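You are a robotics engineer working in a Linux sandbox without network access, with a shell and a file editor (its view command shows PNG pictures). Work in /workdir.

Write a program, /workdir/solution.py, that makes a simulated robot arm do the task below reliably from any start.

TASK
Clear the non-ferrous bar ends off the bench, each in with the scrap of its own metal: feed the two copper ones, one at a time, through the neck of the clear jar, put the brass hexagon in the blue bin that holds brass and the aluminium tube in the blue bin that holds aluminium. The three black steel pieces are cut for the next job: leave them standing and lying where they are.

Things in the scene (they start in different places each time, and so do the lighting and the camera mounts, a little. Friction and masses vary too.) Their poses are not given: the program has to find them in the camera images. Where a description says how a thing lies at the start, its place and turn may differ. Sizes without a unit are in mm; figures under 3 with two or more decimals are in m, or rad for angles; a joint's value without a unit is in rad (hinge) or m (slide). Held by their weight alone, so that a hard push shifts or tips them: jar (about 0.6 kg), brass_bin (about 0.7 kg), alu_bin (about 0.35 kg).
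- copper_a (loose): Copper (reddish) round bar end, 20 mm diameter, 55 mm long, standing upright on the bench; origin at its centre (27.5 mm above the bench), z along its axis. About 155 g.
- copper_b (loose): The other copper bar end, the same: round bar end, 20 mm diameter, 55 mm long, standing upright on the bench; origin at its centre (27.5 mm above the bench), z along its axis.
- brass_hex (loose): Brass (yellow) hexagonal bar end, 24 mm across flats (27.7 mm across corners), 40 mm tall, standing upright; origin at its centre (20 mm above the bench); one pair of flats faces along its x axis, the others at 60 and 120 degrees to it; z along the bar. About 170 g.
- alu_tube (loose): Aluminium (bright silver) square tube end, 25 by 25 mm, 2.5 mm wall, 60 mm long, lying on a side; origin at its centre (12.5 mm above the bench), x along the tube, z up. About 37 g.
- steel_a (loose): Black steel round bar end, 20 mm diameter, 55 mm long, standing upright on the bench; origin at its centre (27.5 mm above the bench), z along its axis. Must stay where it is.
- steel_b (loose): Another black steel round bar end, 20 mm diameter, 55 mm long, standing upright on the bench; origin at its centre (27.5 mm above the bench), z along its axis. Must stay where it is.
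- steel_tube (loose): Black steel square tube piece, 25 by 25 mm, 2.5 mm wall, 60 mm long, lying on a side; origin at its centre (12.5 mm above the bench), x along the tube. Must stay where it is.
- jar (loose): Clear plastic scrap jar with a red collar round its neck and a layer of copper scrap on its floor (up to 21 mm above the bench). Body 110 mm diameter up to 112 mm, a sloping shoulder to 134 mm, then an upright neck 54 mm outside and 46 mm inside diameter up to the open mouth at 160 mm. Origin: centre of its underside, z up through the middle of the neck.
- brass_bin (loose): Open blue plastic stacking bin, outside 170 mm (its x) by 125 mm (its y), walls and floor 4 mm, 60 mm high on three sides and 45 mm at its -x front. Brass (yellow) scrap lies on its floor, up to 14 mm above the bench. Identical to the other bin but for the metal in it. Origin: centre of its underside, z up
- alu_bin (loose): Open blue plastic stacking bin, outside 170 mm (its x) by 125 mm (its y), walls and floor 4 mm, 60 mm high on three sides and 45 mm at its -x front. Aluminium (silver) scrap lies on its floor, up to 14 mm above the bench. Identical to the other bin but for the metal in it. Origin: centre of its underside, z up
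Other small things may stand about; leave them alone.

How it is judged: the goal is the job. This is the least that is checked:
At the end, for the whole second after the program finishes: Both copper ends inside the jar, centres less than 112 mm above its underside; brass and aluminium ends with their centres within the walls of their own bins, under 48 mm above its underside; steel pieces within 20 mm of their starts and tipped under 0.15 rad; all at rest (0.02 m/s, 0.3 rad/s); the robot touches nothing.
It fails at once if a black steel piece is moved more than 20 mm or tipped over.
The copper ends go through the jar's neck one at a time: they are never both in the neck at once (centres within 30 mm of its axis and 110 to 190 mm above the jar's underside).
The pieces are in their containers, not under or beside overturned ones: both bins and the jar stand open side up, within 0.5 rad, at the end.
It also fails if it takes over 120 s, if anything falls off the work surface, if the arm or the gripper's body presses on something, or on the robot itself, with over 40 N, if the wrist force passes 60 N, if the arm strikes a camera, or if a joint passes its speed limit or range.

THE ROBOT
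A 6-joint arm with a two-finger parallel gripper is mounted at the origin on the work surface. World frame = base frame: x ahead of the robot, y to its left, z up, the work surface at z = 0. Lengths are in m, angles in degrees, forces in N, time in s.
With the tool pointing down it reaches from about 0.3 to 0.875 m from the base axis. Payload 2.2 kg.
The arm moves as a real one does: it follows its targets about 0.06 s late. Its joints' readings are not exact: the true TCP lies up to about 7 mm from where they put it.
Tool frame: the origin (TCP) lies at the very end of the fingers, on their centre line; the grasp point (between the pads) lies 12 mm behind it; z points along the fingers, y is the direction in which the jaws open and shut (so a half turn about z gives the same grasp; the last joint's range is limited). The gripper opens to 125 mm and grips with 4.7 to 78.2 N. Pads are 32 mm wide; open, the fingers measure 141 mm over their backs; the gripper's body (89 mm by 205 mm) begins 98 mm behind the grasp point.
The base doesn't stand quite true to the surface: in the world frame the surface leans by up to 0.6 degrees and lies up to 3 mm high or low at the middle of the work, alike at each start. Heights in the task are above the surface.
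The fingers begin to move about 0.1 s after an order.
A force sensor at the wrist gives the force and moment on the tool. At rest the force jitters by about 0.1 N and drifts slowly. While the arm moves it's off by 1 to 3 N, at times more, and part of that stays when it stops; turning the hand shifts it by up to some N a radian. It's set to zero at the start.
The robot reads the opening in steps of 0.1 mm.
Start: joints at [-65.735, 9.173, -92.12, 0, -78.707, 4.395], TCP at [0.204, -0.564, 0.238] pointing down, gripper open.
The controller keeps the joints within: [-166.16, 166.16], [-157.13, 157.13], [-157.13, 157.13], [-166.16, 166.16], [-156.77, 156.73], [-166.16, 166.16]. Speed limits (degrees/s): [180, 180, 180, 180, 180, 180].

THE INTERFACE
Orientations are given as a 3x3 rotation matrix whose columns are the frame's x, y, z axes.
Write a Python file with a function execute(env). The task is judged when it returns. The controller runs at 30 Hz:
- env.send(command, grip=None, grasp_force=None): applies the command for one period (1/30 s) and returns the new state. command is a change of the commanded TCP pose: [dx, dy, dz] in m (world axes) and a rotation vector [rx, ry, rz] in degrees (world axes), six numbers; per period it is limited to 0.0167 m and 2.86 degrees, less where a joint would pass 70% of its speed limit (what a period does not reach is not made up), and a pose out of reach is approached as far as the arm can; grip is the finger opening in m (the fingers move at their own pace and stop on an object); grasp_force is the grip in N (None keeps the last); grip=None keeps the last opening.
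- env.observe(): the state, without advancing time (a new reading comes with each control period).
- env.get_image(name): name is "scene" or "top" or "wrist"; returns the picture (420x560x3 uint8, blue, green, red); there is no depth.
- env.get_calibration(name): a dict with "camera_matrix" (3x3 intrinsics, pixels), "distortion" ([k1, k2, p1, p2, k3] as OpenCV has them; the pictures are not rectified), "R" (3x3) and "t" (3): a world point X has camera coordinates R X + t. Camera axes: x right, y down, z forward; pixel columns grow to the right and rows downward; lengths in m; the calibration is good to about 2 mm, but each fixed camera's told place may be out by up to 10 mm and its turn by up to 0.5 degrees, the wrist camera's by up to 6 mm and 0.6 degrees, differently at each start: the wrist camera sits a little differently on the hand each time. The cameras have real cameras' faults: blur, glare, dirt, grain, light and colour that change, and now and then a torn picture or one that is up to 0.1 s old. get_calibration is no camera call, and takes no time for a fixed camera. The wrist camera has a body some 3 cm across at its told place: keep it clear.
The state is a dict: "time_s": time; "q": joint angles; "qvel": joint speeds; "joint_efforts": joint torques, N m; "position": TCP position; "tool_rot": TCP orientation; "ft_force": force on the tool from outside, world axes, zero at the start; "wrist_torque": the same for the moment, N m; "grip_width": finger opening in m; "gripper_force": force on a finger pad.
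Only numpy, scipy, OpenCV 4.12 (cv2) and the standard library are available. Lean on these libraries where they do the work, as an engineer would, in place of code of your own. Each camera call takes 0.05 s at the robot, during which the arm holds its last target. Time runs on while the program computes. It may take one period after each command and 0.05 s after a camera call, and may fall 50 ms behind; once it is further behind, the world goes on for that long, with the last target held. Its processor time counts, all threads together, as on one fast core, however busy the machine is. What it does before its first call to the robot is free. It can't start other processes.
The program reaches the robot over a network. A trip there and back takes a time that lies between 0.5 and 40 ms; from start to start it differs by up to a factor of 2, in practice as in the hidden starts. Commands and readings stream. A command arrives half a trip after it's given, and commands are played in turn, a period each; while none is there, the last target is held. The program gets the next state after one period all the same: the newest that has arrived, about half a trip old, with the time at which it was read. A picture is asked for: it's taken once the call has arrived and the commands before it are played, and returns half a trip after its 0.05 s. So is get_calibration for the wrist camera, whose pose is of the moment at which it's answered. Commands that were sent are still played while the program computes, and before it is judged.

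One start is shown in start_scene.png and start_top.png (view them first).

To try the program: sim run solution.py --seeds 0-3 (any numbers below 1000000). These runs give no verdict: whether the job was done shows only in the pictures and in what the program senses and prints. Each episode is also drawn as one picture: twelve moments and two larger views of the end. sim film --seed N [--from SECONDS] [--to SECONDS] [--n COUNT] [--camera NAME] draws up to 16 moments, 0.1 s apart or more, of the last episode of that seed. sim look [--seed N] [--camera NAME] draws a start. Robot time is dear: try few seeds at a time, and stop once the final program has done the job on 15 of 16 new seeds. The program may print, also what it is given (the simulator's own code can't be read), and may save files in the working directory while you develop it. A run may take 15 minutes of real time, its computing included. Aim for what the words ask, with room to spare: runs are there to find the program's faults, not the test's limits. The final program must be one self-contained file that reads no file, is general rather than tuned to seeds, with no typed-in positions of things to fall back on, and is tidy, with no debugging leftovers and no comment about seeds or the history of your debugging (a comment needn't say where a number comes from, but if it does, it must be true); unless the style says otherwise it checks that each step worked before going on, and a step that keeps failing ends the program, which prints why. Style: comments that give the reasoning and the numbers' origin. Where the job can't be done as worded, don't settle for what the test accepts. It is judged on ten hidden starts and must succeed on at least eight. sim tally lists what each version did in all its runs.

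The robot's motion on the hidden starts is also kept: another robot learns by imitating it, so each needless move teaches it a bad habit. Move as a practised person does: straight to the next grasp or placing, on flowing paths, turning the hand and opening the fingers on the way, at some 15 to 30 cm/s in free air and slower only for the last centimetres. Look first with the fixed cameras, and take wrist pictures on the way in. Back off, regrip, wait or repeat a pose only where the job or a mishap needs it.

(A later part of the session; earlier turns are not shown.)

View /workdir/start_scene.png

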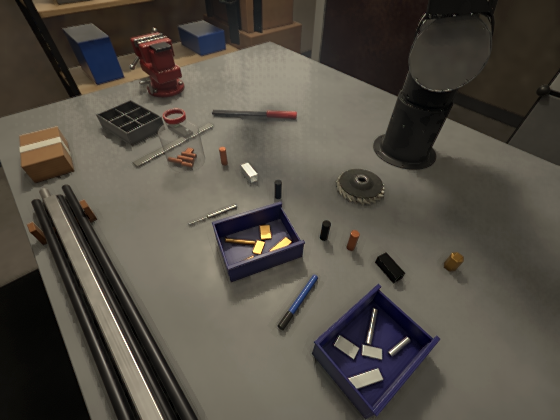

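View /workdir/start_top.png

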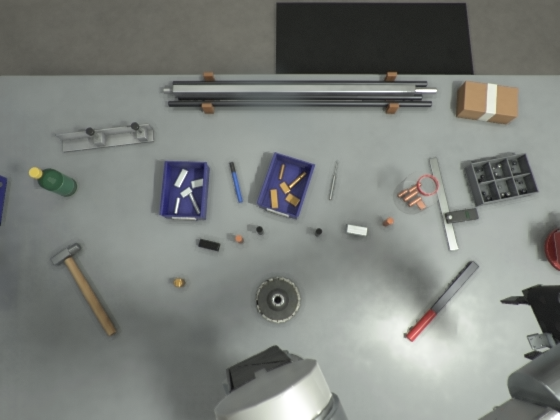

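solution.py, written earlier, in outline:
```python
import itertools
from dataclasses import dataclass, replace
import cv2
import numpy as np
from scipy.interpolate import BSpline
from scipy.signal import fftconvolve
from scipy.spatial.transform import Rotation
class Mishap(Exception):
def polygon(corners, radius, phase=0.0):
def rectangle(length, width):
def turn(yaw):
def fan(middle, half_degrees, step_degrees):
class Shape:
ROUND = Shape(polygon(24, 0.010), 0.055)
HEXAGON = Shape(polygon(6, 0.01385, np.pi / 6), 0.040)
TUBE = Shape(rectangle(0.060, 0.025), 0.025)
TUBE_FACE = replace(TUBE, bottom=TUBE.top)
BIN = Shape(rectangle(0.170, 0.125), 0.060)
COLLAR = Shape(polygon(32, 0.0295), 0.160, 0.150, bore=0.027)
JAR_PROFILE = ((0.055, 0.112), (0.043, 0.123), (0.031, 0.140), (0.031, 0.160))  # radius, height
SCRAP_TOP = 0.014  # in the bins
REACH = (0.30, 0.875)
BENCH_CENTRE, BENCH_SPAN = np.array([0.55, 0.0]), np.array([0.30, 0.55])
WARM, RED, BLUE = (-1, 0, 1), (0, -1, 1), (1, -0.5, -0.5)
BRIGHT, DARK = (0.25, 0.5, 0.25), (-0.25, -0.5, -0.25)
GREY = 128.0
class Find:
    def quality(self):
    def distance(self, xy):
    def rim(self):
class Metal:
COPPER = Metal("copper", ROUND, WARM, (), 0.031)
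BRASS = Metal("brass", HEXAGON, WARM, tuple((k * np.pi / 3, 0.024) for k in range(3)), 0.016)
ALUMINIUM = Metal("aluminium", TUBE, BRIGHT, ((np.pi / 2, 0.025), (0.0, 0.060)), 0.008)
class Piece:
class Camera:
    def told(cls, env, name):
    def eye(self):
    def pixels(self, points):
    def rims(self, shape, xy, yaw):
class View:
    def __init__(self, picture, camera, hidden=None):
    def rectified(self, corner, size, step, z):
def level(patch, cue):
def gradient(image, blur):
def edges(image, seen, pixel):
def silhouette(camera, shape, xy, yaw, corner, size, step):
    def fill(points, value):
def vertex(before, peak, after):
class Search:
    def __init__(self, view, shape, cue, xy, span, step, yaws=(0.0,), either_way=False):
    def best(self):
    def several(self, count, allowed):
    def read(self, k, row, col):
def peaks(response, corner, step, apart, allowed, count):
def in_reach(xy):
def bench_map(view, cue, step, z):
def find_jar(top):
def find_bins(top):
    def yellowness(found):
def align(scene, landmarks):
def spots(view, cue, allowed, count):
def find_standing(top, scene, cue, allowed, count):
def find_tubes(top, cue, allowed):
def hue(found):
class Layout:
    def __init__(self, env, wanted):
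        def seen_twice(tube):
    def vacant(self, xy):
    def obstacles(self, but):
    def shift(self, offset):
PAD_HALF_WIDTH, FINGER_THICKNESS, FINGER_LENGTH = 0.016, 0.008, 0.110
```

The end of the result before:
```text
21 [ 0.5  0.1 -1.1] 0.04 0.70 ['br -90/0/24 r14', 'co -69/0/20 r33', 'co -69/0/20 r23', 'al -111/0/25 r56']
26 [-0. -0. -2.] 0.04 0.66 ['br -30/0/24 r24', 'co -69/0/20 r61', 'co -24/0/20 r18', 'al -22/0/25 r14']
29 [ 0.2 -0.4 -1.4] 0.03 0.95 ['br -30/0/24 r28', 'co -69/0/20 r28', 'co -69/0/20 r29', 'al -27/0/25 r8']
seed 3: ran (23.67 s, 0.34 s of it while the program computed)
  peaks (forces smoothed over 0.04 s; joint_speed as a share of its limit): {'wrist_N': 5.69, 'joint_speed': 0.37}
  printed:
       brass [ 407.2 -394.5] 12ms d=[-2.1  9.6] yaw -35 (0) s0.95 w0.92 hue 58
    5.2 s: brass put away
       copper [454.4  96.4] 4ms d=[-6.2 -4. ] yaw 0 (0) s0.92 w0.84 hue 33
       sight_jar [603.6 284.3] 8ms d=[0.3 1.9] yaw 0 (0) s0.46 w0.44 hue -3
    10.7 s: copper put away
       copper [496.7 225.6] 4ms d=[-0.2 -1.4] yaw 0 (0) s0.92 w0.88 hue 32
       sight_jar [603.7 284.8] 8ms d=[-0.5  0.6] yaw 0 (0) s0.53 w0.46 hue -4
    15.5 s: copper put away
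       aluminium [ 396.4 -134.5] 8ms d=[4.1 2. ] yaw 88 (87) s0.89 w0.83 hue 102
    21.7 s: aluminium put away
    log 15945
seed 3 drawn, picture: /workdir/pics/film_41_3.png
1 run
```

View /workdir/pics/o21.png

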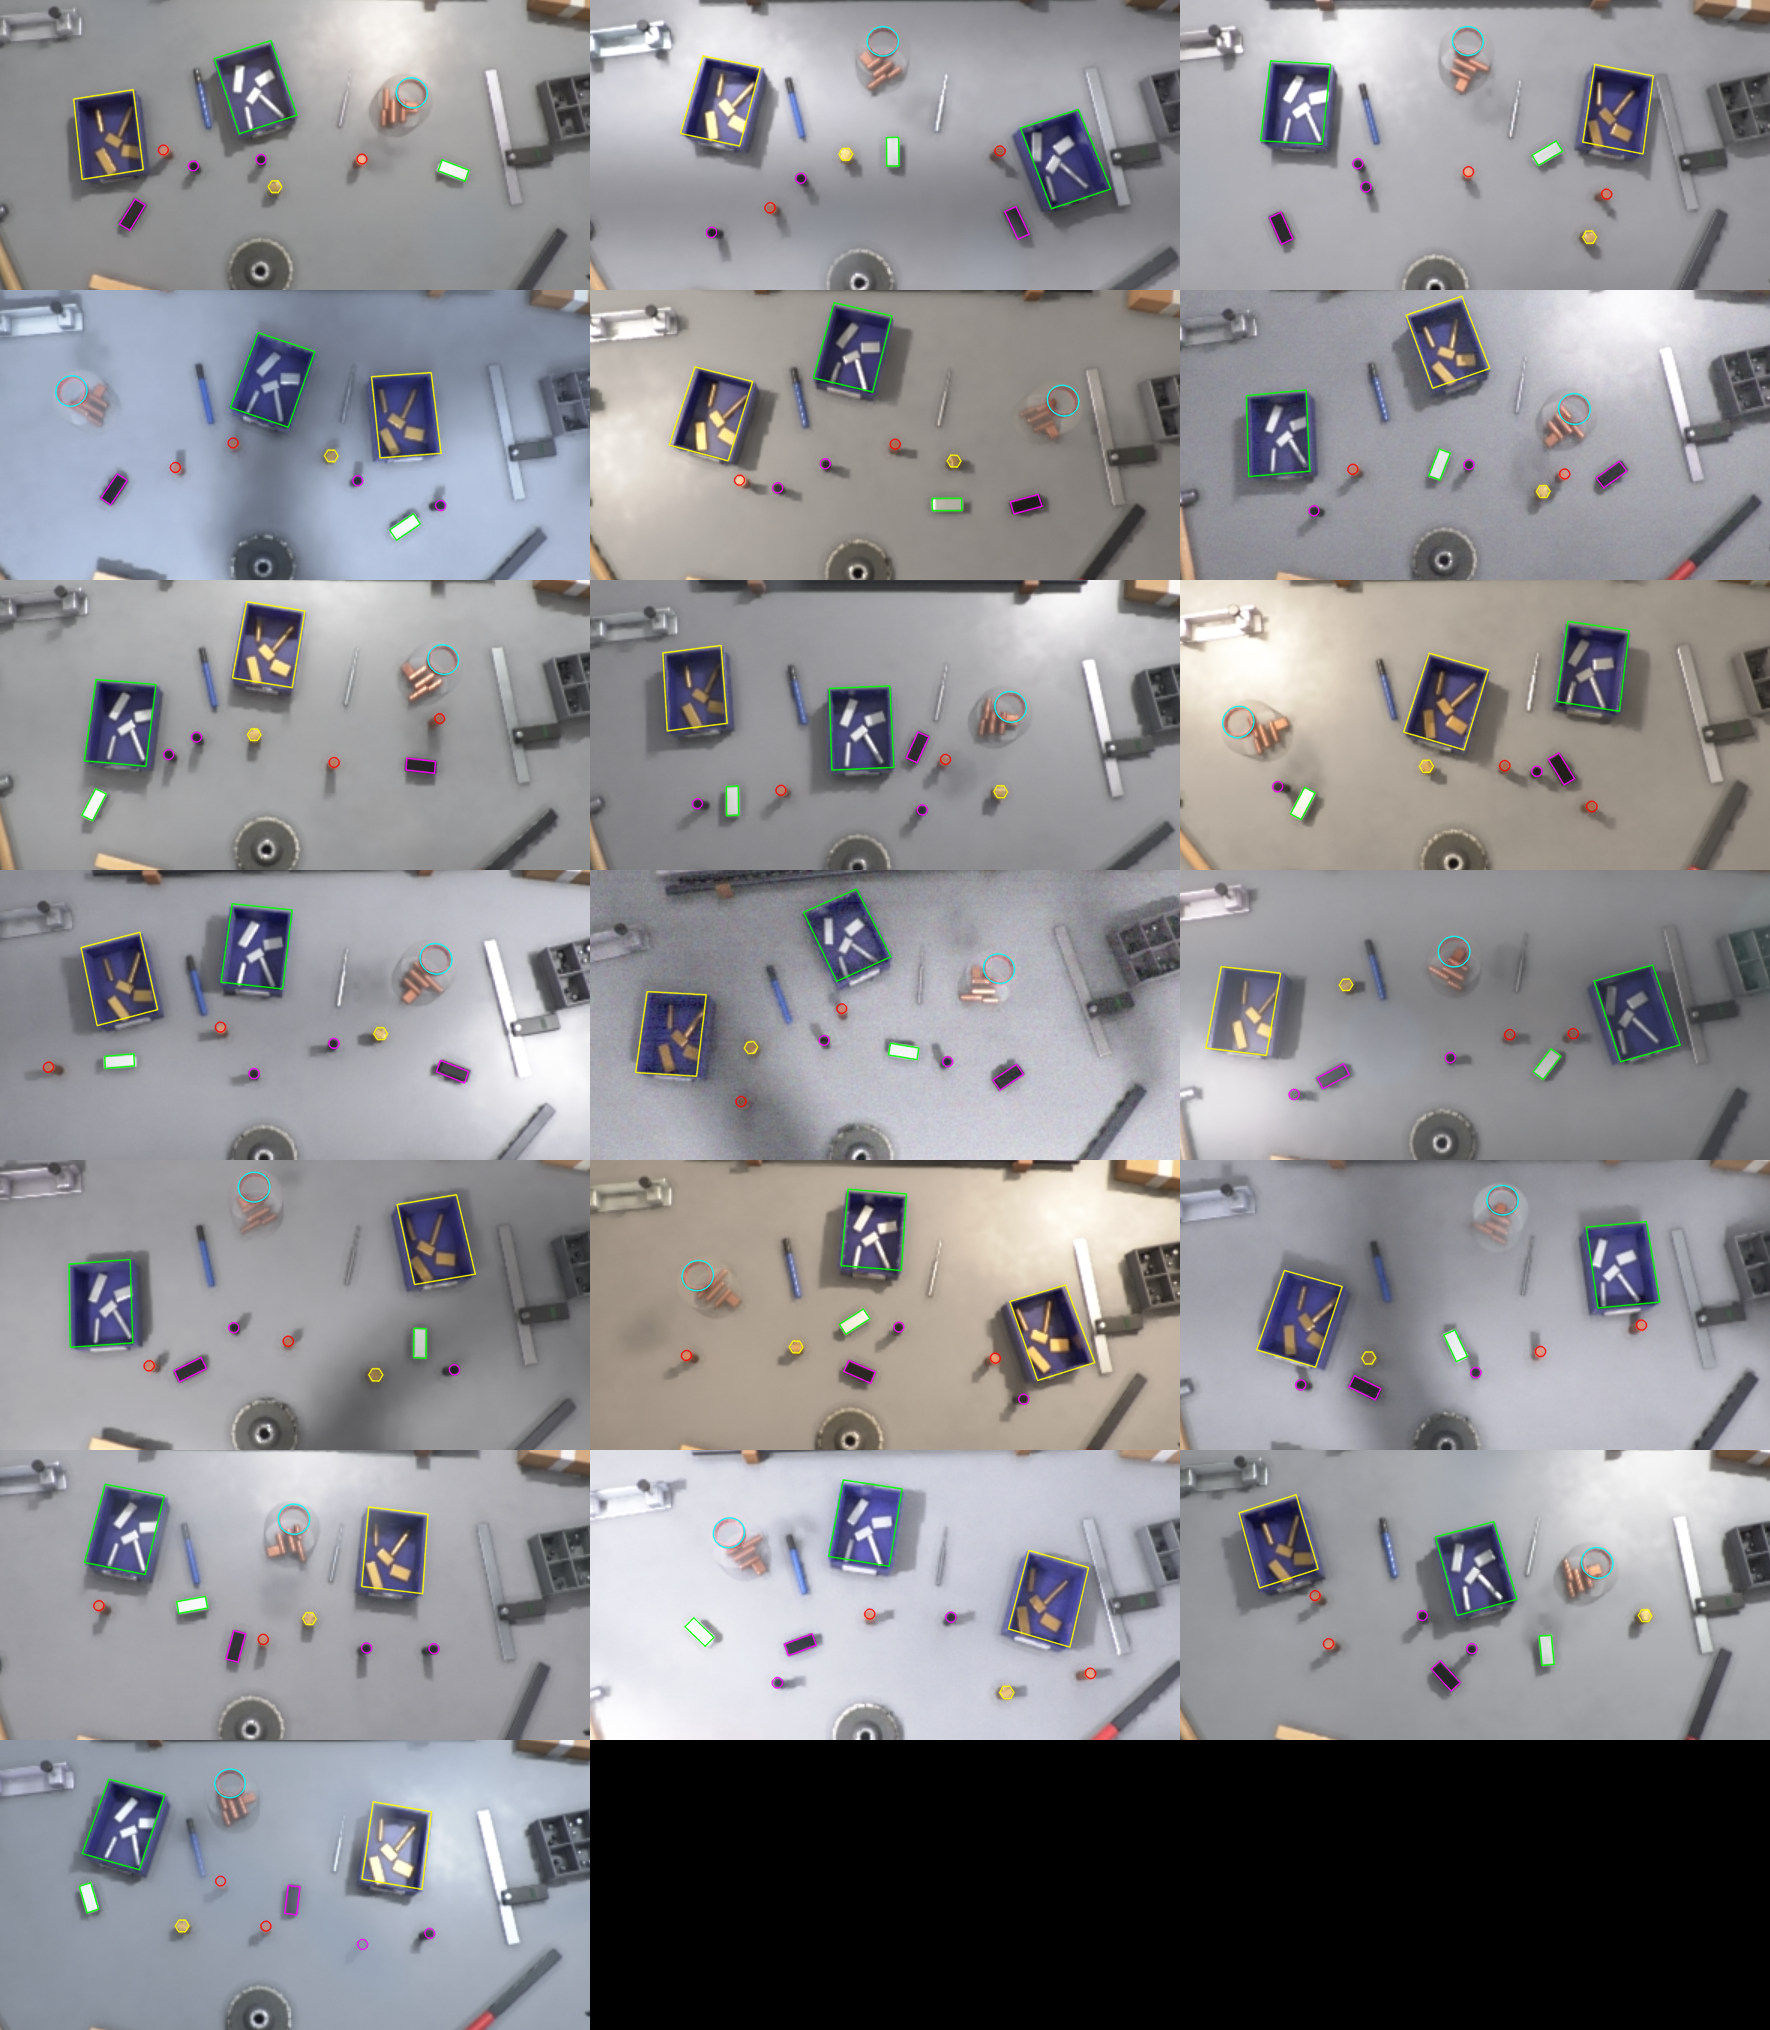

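```bash
cd /workdir; cat > ana.py <<'E'
import pickle,sys,numpy as np,cv2
import solution as S
from dataclasses import replace
def looks(k):
    r=pickle.load(open(f'data/run_{k}.pkl','rb'));c=r['cal']['wrist'];T=[]
    for nm,i,R,t,xy,yaw,o in r['looks']:
        cam=S.Camera(np.array(c['camera_matrix']),np.array(c['distortion']),R,t)
        sh={'copper':S.ROUND,'brass':S.HEXAGON,'aluminium':S.TUBE,'sight_jar':S.COLLAR}[nm]
        im=cv2.resize(r['pics'][i][1],None,fx=2,fy=2,interpolation=cv2.INTER_CUBIC)
        if o:
            for z in (sh.top,sh.bottom):
                P=np.c_[o[0]+sh.plan@S.turn(o[1]).T,np.full(len(sh.plan),z)]
                for p in (cam.pixels(P)*2+.5)[::max(1,len(P)//12)]: cv2.circle(im,tuple(np.int32(p*8)),8,(0,255,0),-1,cv2.LINE_AA,3)
        T.append(im[330:630,440:740])
    return np.hstack((T+[T[0]*0]*6)[:6])
if __name__=='__main__':
    cv2.imwrite('pics/l.png',np.vstack([looks(k) for k in sys.argv[1:]]))
E
python3 ana.py 15945; cat > tr.py <<'E'
import pickle,sys,numpy as np
np.set_printoptions(precision=1,suppress=True,linewidth=160)
r=pickle.load(open(f'data/run_{sys.argv[1]}.pkl','rb'))
p=r['pics'][0][2]['position'].copy();last=None
for c,g,s in r['log']:
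    p=p+c[:3]
    if float(sys.argv[2])<s['time_s']<float(sys.argv[3]): print('%.2f'%s['time_s'],p*1000,(s['position']-p)*1000,'v%.0f'%(np.linalg.norm(c[:3])*30000),'w%.0f'%(c[5]*30),'g%.1f %.1f'%(s['grip_width']*1000,s['gripper_force']),s['ft_force'])
E
python3 tr.py 15945 2.0 5.8;python3 tr.py 15945 9.5 11.2
```

View /workdir/pics/film_41_3.png

View /workdir/pics/l.png

```text
2.03 [ 407.2 -394.5  100. ] [ 1.9  0.2 14.2] v122 w-0 g52.0 0.0 [1.  1.3 1.2]
2.14 [ 407.1 -394.3   95.9] [-1.9  2.   1.7] v123 w3 g52.0 0.0 [-1.1 -0.2 -3.9]
2.17 [ 407.  -393.6   91.1] [-3.3  2.4  5. ] v146 w11 g52.0 0.0 [-2.9  2.4 -3.3]
2.21 [ 406.7 -392.5   86.5] [-1.8 -0.2  9.8] v143 w19 g52.0 0.0 [-2.3  1.7  1. ]
2.24 [ 406.4 -391.    82.3] [ 1.5 -4.6 13.3] v132 w24 g52.0 0.0 [ 1.4 -1.6  4. ]
2.27 [ 406.1 -389.4   78.4] [ 3.4 -7.7 14.3] v127 w26 g52.0 0.0 [ 3.6 -2.6  3.2]
2.31 [ 405.7 -387.8   74.5] [ 2.5 -8.1 13.2] v129 w25 g52.0 0.0 [ 1.9 -2.   1. ]
2.34 [ 405.4 -386.5   70. ] [ 0.3 -6.6 11.8] v138 w21 g52.0 0.0 [-0.5 -0.1 -1.1]
2.38 [ 405.2 -385.6   65.1] [-1.5 -4.7 11.4] v149 w14 g52.0 0.0 [-1.5  1.  -1. ]
2.41 [ 405.1 -385.1   60. ] [-2.1 -3.2 12.2] v156 w8 g52.0 0.0 [-1.3  0.8  0.3]
2.44 [ 405.1 -384.9   54.7] [-1.9 -2.6 13.3] v158 w3 g52.0 0.0 [-0.8  0.3  0.9]
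2.48 [ 405.1 -384.9   49.4] [-1.3 -2.4 14.2] v159 w1 g52.0 0.0 [-0.  0.  1.]
2.51 [ 405.1 -384.9   44.1] [-0.9 -2.3 14.5] v159 w0 g52.0 0.0 [-0.2 -0.3  0.7]
2.54 [ 405.1 -384.9   38.8] [-0.9 -2.1 14.3] v159 w0 g52.0 0.0 [-0.3 -0.3  0.7]
2.58 [ 405.1 -384.9   33.5] [-1.1 -1.9 13.9] v159 w-0 g52.0 0.0 [-0.3 -0.2 -0.4]
2.61 [ 405.1 -384.9   28.3] [-1.3 -1.7 13.4] v157 w0 g52.0 0.0 [-0.1  0.  -0.8]
2.64 [ 405.1 -384.9   23.9] [-1.5 -1.5 12.2] v132 w0 g52.0 0.0 [ 0.7  0.5 -1.1]
2.67 [ 405.1 -384.9   20.5] [-1.5 -1.4 10.2] v103 w0 g52.0 0.0 [ 0.2  0.1 -1.1]
2.71 [ 405.1 -384.9   18. ] [-1.7 -1.2  7.5] v74 w0 g52.0 0.0 [ 0.4 -0.4 -1.1]
2.74 [ 405.1 -384.9   17. ] [-2.2 -0.7  3.9] v30 w0 g52.0 0.0 [ 0.3 -0.  -1.3]
2.77 [ 405.1 -384.9   16. ] [-2.8 -0.1  1.4] v30 w0 g52.0 0.0 [ 0.  -0.2 -1.8]
2.81 [ 405.1 -384.9   16. ] [-3.2  0.3 -0.9] v0 w0 g52.0 0.0 [-0.5  0.2 -2.2]
2.84 [ 405.1 -384.9   16. ] [-3.2  0.4 -1.7] v0 w0 g52.0 0.0 [-0.7  0.4 -1.4]
2.88 [ 405.1 -384.9   16. ] [-2.6  0.  -1.6] v0 w0 g52.0 0.0 [-0.3 -0.2 -1. ]
2.91 [ 405.1 -384.9   16. ] [-1.8 -0.6 -0.9] v0 w0 g51.6 0.0 [-0.2 -0.3 -0.2]
2.94 [ 405.1 -384.9   16. ] [-1.2 -0.9 -0.4] v0 w0 g47.5 0.0 [ 0.5 -0.7  0.4]
2.98 [ 405.1 -384.9   16. ] [-1.2 -0.7 -0.3] v0 w0 g40.9 0.0 [ 0.2 -0.4 -0. ]
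3.01 [ 405.1 -384.9   16. ] [-1.5 -0.4 -0.4] v0 w0 g32.9 0.0 [-0.7  0.2 -0.4]
3.04 [ 405.1 -384.9   16. ] [-1.1 -0.3 -0.4] v0 w0 g24.3 0.0 [ 1.9  1.1 -1.4]
3.08 [ 405.1 -384.9   16. ] [-1.1 -0.4 -0.2] v0 w0 g23.8 25.0 [-0.7 -0.4 -1.5]
3.11 [ 405.1 -384.9   17. ] [-1.1 -0.4 -1.1] v29 w0 g23.8 25.0 [-0.5 -0.6 -2. ]
3.14 [ 405.1 -384.9   18. ] [-1.2 -0.2 -2.2] v29 w0 g23.8 25.0 [ 0.   0.5 -2.4]
3.17 [ 405.1 -384.9   20.3] [-1.3 -0.1 -4.5] v70 w0 g23.8 25.0 [-0.4 -0.1 -3. ]
3.21 [ 405.1 -384.9   23.6] [-1.5 -0.  -7.3] v100 w0 g23.8 25.0 [ 0.1 -0.4 -3.5]
3.24 [ 405.1 -384.9   27.9] [ -1.9   0.3 -10.2] v128 w0 g23.8 25.0 [ 0.4 -0.8 -3.8]
3.27 [ 405.1 -384.9   33.1] [ -2.6   0.9 -13.2] v157 w-0 g23.8 25.0 [-0.1  0.2 -4.4]
3.31 [ 405.1 -384.8   39.3] [ -3.3   1.4 -16. ] v185 w0 g23.8 25.0 [-0.4  0.  -4.4]
3.34 [ 405.2 -384.8   46.4] [ -3.5   1.5 -18.3] v214 w-0 g23.8 25.0 [-0.9 -0.1 -4.8]
3.38 [ 405.5 -384.6   54.5] [ -3.5   1.1 -20.3] v242 w0 g23.8 25.0 [-0.7  0.  -4.2]
3.41 [ 406.  -384.4   63.4] [ -3.5   0.4 -22. ] v268 w0 g23.8 25.0 [-0.4 -0.2 -3.7]
3.44 [ 407.  -383.9   72.4] [ -3.8  -0.4 -23. ] v271 w-0 g23.8 25.0 [-1.  -0.3 -3.2]
3.48 [ 408.6 -383.    80.4] [ -5.   -1.3 -22.3] v249 w0 g23.8 25.0 [-0.6 -0.  -2.8]
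3.51 [ 411.  -381.7   87.2] [ -6.7  -2.3 -19.8] v220 w0 g23.8 25.0 [-1.7  0.3 -1.9]
3.54 [ 414.2 -380.1   92.7] [ -8.3  -3.9 -15.8] v196 w0 g23.8 25.0 [-2.5  0.6 -1.3]
3.58 [ 418.6 -377.8   97.3] [ -9.8  -6.  -11.6] v201 w0 g23.8 25.0 [-2.5 -0.3  0.3]
3.61 [ 424.3 -374.8  101.3] [-11.8  -8.5  -8.1] v229 w-0 g23.8 25.0 [-1.5 -1.1  0.7]
3.64 [ 431.3 -371.2  104.6] [-14.6 -10.7  -5.6] v257 w0 g23.8 25.0 [-0.9 -2.   0.8]
3.67 [ 439.1 -367.1  107.1] [-17.8 -12.2  -3.8] v273 w0 g23.8 25.0 [-2.3 -1.7 -0.1]
3.71 [ 447. -363.  109.] [-20.1 -12.7  -2.5] v273 w0 g23.8 25.0 [-2.3 -1.2 -1.1]
3.74 [ 454.9 -358.9  110.5] [-21.1 -12.5  -1.5] v273 w-0 g23.8 25.0 [-2.1 -0.5 -0.8]
3.77 [ 462.9 -354.7  112.1] [-20.9 -12.1  -0.9] v273 w0 g23.8 25.0 [-0.5  0.1 -0.9]
3.81 [ 470.8 -350.6  113.6] [-20.3 -11.9  -0.8] v273 w0 g23.8 25.0 [ 1.   0.6 -1.3]
3.84 [ 478.8 -346.4  115.1] [-20.  -11.7  -1. ] v273 w-0 g23.8 25.0 [ 0.5 -0.4 -1.6]
3.88 [ 486.7 -342.3  116.6] [-20.2 -11.3  -1.6] v273 w0 g23.8 25.0 [-0.4  0.1 -2.2]
3.91 [ 494.7 -338.1  118.1] [-20.5 -10.9  -2.1] v273 w-0 g23.8 25.0 [-0.1  0.7 -2. ]
3.94 [ 502.6 -334.   119.7] [-20.7 -10.5  -2.5] v273 w-0 g23.8 25.0 [-0.5  0.8 -1.9]
3.98 [ 510.6 -329.8  121.2] [-20.7 -10.4  -2.7] v273 w0 g23.8 25.0 [-0.4 -0.7 -1.6]
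4.01 [ 518.5 -325.7  122.7] [-20.7 -10.4  -2.7] v273 w0 g23.8 25.0 [-0.  -0.6 -1.8]
4.04 [ 526.5 -321.5  124.1] [-20.6 -10.4  -2.7] v273 w0 g23.8 25.0 [ 0.3 -0.6 -2. ]
4.08 [ 534.  -317.6  125.3] [-20.1 -10.1  -2.4] v256 w0 g23.8 25.0 [-0.5 -0.4 -2.1]
4.11 [ 540.7 -314.1  126.1] [-18.8  -9.4  -1.7] v228 w-0 g23.8 25.0 [ 0.1 -0.1 -1.7]
4.14 [ 546.5 -311.1  126.5] [-16.7  -8.4  -0.7] v199 w0 g23.8 25.0 [ 0.8 -0.  -2.5]
4.17 [ 551.6 -308.5  126.4] [-14.1  -7.2   0.5] v170 w0 g23.8 25.0 [ 1.5  0.8 -1.8]
4.21 [ 555.7 -306.3  125.6] [-11.3  -5.9   2.1] v142 w-0 g23.8 25.0 [ 2.6  1.  -1.4]
4.24 [ 558.7 -304.7  123.8] [-8.4 -4.5  4.2] v114 w0 g23.8 25.0 [ 1.9  0.8 -1.3]
4.28 [ 560.6 -303.7  121. ] [-5.5 -3.1  6.7] v107 w0 g23.8 25.0 [ 1.9  0.9 -0.6]
4.31 [ 561.6 -303.2  116.9] [-2.8 -1.7  9.7] v129 w0 g23.8 25.0 [ 2.7  0.3 -0.4]
4.34 [ 562.  -303.   111.6] [-1.1 -0.4 12.8] v158 w0 g23.8 25.0 [ 1.2  0.7 -0.1]
4.38 [ 562. -303.  106.] [ 0.1  0.3 15. ] v168 w0 g23.8 25.0 [ 1.   0.8 -0. ]
4.41 [ 562.  -303.   100.8] [ 0.8  0.3 15.7] v156 w0 g23.8 25.0 [ 0.7  1.3 -0.5]
4.44 [ 562.  -303.    95.6] [ 1.1 -0.4 15.4] v156 w0 g23.8 25.0 [ 0.8 -0.4 -0.7]
4.47 [ 562.  -303.    90.4] [ 0.5 -0.7 14.6] v156 w0 g23.8 25.0 [ 0.2 -0.7 -1. ]
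4.51 [ 562.  -303.    85.2] [-0.6 -0.2 13.5] v156 w0 g23.8 25.0 [-0.2 -0.  -2.5]
4.54 [ 562.  -303.    80.1] [-1.5  0.5 12.5] v156 w0 g23.8 25.0 [-0.9  1.1 -2.7]
4.58 [ 562.  -303.    74.9] [-2.   0.8 12. ] v156 w0 g23.8 25.0 [-0.7  0.9 -2.4]
4.61 [ 562.  -303.    69.7] [-2.2  0.6 11.9] v156 w0 g23.8 25.0 [-0.4  0.3 -2.5]
4.64 [ 562.  -303.    64.5] [-1.9  0.2 12. ] v156 w0 g23.8 25.0 [-0.8  0.3 -2. ]
4.67 [ 562.  -303.    59.3] [-1.6 -0.1 12.3] v156 w0 g23.8 25.0 [-0.  -0.1 -1.8]
4.71 [ 562.  -303.    54.1] [-1.2 -0.2 12.5] v156 w0 g23.8 25.0 [ 0.4  0.1 -1.9]
4.74 [ 562.  -303.    48.9] [-1.  -0.3 12.7] v156 w0 g23.8 25.0 [ 0.   0.1 -2.2]
4.78 [ 562.  -303.    43.9] [-0.9 -0.4 12.6] v152 w0 g23.8 25.0 [-0.4 -0.1 -2.1]
4.81 [ 562.  -303.    39.6] [-0.9 -0.5 11.7] v127 w0 g23.8 25.0 [-0.2  0.2 -2.6]
4.84 [ 562.  -303.    36.3] [-1.  -0.5  9.8] v100 w0 g23.8 25.0 [-0.1  0.2 -3.1]
4.88 [ 562. -303.   34.] [-1.3 -0.3  7.1] v69 w0 g23.8 25.0 [ 0.5  0.5 -3.2]
4.91 [ 562. -303.   33.] [-1.9 -0.1  3.6] v30 w0 g23.8 25.0 [-0.1  0.6 -3.9]
4.94 [ 562. -303.   32.] [-2.6  0.3  1.1] v30 w0 g23.8 25.0 [-0.7  0.1 -4.4]
4.97 [ 562. -303.   32.] [-3.3  0.5 -1.1] v0 w0 g23.8 25.0 [-1.   0.3 -4.4]
5.01 [ 562. -303.   32.] [-3.3  0.5 -1.8] v0 w0 g23.8 25.0 [-1.7  1.  -0.2]
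5.04 [ 562. -303.   32.] [-2.3  0.  -1.3] v0 w0 g23.8 25.0 [-0.  -0.1 -2.7]
5.08 [ 562. -303.   32.] [-1.2 -0.4 -0.6] v0 w0 g24.1 0.8 [ 1.  -0.6 -0.5]
5.11 [ 562. -303.   32.] [-0.8 -0.6 -0.3] v0 w0 g28.3 0.0 [ 0.7 -0.6  0.3]
5.14 [ 562. -303.   32.] [-1.1 -0.5 -0.2] v0 w0 g34.9 0.1 [-0.5 -0.1  0.2]
5.17 [ 562. -303.   32.] [-1.3 -0.5 -0.3] v0 w0 g42.6 0.0 [-0.4 -0.  -0.6]
5.21 [ 562. -303.   33.] [-1.2 -0.5 -1.3] v30 w0 g47.4 0.0 [-0.5 -0.1 -0.6]
5.24 [ 562. -303.   34.] [-1.  -0.6 -2. ] v30 w0 g49.7 0.0 [ 0.  -0.2 -0.2]
5.28 [ 562.  -303.    36.5] [-0.9 -0.6 -4.2] v75 w0 g50.9 0.0 [ 0.1  0.  -0.6]
5.31 [ 562. -303.   40.] [-1.  -0.6 -7.1] v103 w0 g51.1 0.0 [ 0.6 -0.5 -1.2]
5.34 [ 562.  -303.    44.4] [ -1.7  -0.3 -10.4] v134 w-0 g49.5 0.0 [-0.  -0.2 -1.7]
5.38 [ 561.9 -302.8   49.9] [ -2.6  -0.  -13.7] v164 w0 g48.8 0.0 [-0.1  0.  -2.3]
5.41 [ 561.8 -302.4   56.3] [ -3.1  -0.1 -16.5] v193 w0 g48.4 0.0 [-0.7  0.2 -2.2]
5.44 [ 561.6 -301.5   63.5] [ -2.9  -1.1 -18.7] v219 w0 g48.2 0.0 [-0.4 -0.  -1.8]
5.47 [ 561.1 -299.6   70. ] [ -2.1  -3.1 -18.7] v203 w-0 g48.0 0.0 [-0.1  0.2 -2.4]
5.51 [ 560.3 -296.7   75.1] [ -0.9  -6.2 -16.3] v177 w0 g48.0 0.0 [-0.2 -0.6 -1.9]
5.54 [ 559.2 -292.6   79.3] [  0.6 -10.2 -12.5] v177 w0 g48.0 0.0 [ 0.3 -1.5 -0.7]
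5.58 [ 557.7 -287.    82.7] [  2.8 -14.8  -8.3] v202 w0 g48.0 0.0 [-0.  -2.2  1.4]
5.61 [ 555.8 -280.1   85.6] [  5.4 -19.4  -4.5] v231 w0 g48.0 0.0 [ 0.6 -2.4  2.1]
5.64 [ 553.6 -272.    87.9] [  7.9 -23.7  -1.7] v262 w0 g48.0 0.0 [ 1.7 -3.1  2.3]
5.67 [ 551.3 -263.2   89.9] [  9.  -26.7  -0. ] v279 w-0 g48.0 0.0 [ 1.  -2.7  2.2]
5.71 [ 548.9 -254.4   91.5] [  9.  -28.    0.8] v279 w0 g48.0 0.0 [-0.1 -1.4  2.2]
5.74 [ 546.5 -245.5   92.8] [  8.5 -27.8   1. ] v279 w0 g48.0 0.0 [-0.3 -0.8  0.6]
5.78 [ 544.1 -236.6   94.1] [  7.9 -26.9   1. ] v279 w0 g48.0 0.0 [ 0.  -0.6 -0. ]
9.53 [582.5 258.3 227.9] [-14.4 -17.4 -10.9] v266 w0 g19.4 24.9 [-0.4 -0.7 -1.3]
9.56 [587.  263.9 231.2] [-13.7 -16.5 -10. ] v236 w0 g19.4 24.9 [-0.3 -1.  -0.9]
9.59 [591.  268.8 233.9] [-12.4 -15.1  -8.7] v207 w0 g19.4 24.9 [-0.4 -0.3 -0.8]
9.62 [594.5 273.1 235.9] [-10.7 -13.2  -7. ] v177 w0 g19.4 24.9 [ 0.2  0.6 -0.5]
9.66 [597.5 276.8 237.2] [ -8.9 -11.2  -5.1] v147 w0 g19.4 24.9 [ 0.5  0.9 -0.6]
9.69 [600.  279.9 237.4] [-7.3 -9.3 -2.8] v117 w0 g19.4 24.9 [ 0.7  0.4 -0.2]
9.72 [601.8 282.1 236.3] [-5.8 -7.4 -0.1] v92 w-0 g19.4 24.9 [ 0.5  0.7 -0.6]
9.76 [602.9 283.5 233.8] [-4.  -5.3  3.2] v93 w0 g19.4 24.9 [0.6 1.1 0.1]
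9.79 [603.4 284.1 229.9] [-2.2 -3.2  6.8] v119 w-0 g19.4 24.9 [0.5 1.4 0.1]
9.82 [603.6 284.3 225.1] [-0.8 -1.5 10.1] v143 w0 g19.4 24.9 [1.7 1.5 0.6]
9.86 [603.6 284.3 221. ] [-0.6 -0.7 11.4] v124 w0 g19.4 24.9 [0.4 0.5 0.2]
9.97 [603.6 284.5 217.4] [-3.3 -2.2  0.3] v108 w0 g19.4 24.9 [-0.6 -0.7 -6.1]
10.01 [603.7 284.9 213.8] [-4.6 -3.3  2.6] v108 w0 g19.4 24.9 [-2.5 -1.5 -5.2]
10.04 [603.8 285.5 210.2] [-3.7 -3.4  6.5] v108 w0 g19.4 24.9 [-2.1 -0.8 -2. ]
10.07 [603.8 285.9 206.7] [-1.2 -2.4 10.3] v108 w0 g19.4 24.9 [0.6 0.3 0.9]
10.11 [603.9 286.1 203. ] [ 0.7 -1.2 12.4] v108 w0 g19.4 24.9 [1.4 0.6 1.4]
10.14 [603.9 286.2 199.4] [ 1.  -0.5 12.5] v108 w-0 g19.4 24.9 [0.6 0.7 0.2]
10.18 [603.9 286.2 195.8] [ 0.2 -0.3 11.4] v108 w0 g19.4 24.9 [-0.3  0.5 -1.3]
10.21 [603.9 286.2 192.2] [-0.9 -0.4 10. ] v108 w-0 g19.4 24.9 [-0.4  0.3 -2.3]
10.24 [603.9 286.2 188.6] [-1.7 -0.7  8.8] v108 w0 g19.4 24.9 [-0.2 -0.7 -2.8]
10.28 [603.9 286.2 185. ] [-1.9 -1.   8.2] v108 w-0 g19.4 24.9 [-0.1 -0.7 -2.5]
10.31 [603.9 286.2 181.3] [-1.9 -1.1  8. ] v108 w0 g19.4 24.9 [-0.9 -0.8 -2.2]
10.34 [603.9 286.2 177.7] [-1.7 -0.9  8.1] v108 w0 g19.4 24.9 [-0.4 -0.4 -2.3]
10.38 [603.9 286.2 174.4] [-1.5 -0.7  8.1] v100 w0 g19.4 24.9 [-0.3  0.5 -1.9]
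10.41 [603.9 286.2 172. ] [-1.3 -0.6  7. ] v71 w-0 g19.4 24.9 [-0.3 -0.  -2.2]
10.44 [603.9 286.2 171. ] [-1.2 -0.6  4.7] v31 w0 g19.4 24.9 [-0.6 -0.2 -2.5]
10.47 [603.9 286.2 170. ] [-1.4 -0.7  2.5] v31 w0 g19.4 24.9 [ 0.   0.1 -3.1]
10.51 [603.9 286.2 170. ] [-2.  -1.1 -0.1] v0 w0 g19.4 24.9 [-0.5  0.1 -3.4]
10.54 [603.9 286.2 170. ] [-2.5 -1.3 -1.6] v0 w0 g19.4 24.9 [-0.6 -0.2 -3.5]
10.57 [603.9 286.2 170. ] [-2.5 -1.3 -2. ] v0 w0 g19.4 24.9 [-0.7 -0.2 -3.6]
10.61 [603.9 286.2 170. ] [-2.1 -1.1 -1.5] v0 w0 g19.9 5.9 [-0.6 -0.3 -2.7]
10.64 [603.9 286.2 170. ] [-1.3 -0.9 -0.5] v0 w0 g23.9 0.0 [-0.3 -0.3  0.1]
10.68 [603.9 286.2 170. ] [-0.6 -0.7  0.1] v0 w0 g30.6 0.0 [0.4 0.  0.8]
10.71 [603.9 286.2 170. ] [-0.7 -0.7  0.1] v0 w0 g38.4 0.0 [ 0.3 -0.   0.4]
10.74 [603.9 286.2 171. ] [-1.2 -0.8 -1.4] v30 w0 g43.3 0.0 [-0.3  0.  -0.6]
10.78 [603.9 286.2 172. ] [-1.4 -0.9 -2.7] v30 w0 g45.7 0.0 [-0.6 -0.2 -1. ]
10.81 [603.9 286.2 174.5] [-1.3 -0.8 -5.1] v75 w0 g46.8 0.0 [-0.3 -0.  -1. ]
10.84 [603.9 286.2 178. ] [-1.1 -0.7 -7.9] v104 w0 g47.4 0.0 [ 0.2  0.2 -1.5]
10.88 [603.8 286.1 182.5] [ -1.2  -0.8 -11. ] v134 w2 g47.7 0.0 [ 0.1  0.1 -1.8]
10.91 [603.4 285.9 187.9] [ -1.4  -0.9 -13.9] v163 w6 g47.8 0.0 [-0.4 -0.3 -2.2]
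10.94 [602.5 285.4 193. ] [ -0.9  -0.6 -15.3] v156 w16 g47.9 0.0 [-0.5 -0.2 -2.4]
10.97 [601.  284.6 196.3] [  0.6   0.2 -13.5] v113 w25 g47.9 0.0 [ 0.2 -0.1 -1.9]
11.01 [598.9 283.4 198.4] [ 2.9  1.4 -9.5] v96 w35 g47.9 0.0 [ 0.5  0.3 -0.8]
11.04 [596.2 281.9 199.5] [ 5.8  3.  -4.3] v98 w45 g47.9 0.0 [0.2 0.4 1.5]
11.07 [593.1 280.1 199.9] [8.7 4.6 0.5] v108 w52 g47.9 0.0 [0.5 0.8 1.6]
11.11 [589.6 278.1 199.9] [11.3  6.2  4.2] v122 w60 g48.0 0.0 [1.  0.9 2.5]
11.14 [585.7 275.9 199.4] [12.9  7.1  6.4] v135 w66 g48.0 0.0 [2.1 1.3 1.4]
11.18 [581.7 273.7 198.6] [12.7  6.9  7.3] v138 w66 g48.0 0.0 [0.5 0.7 1. ]
```

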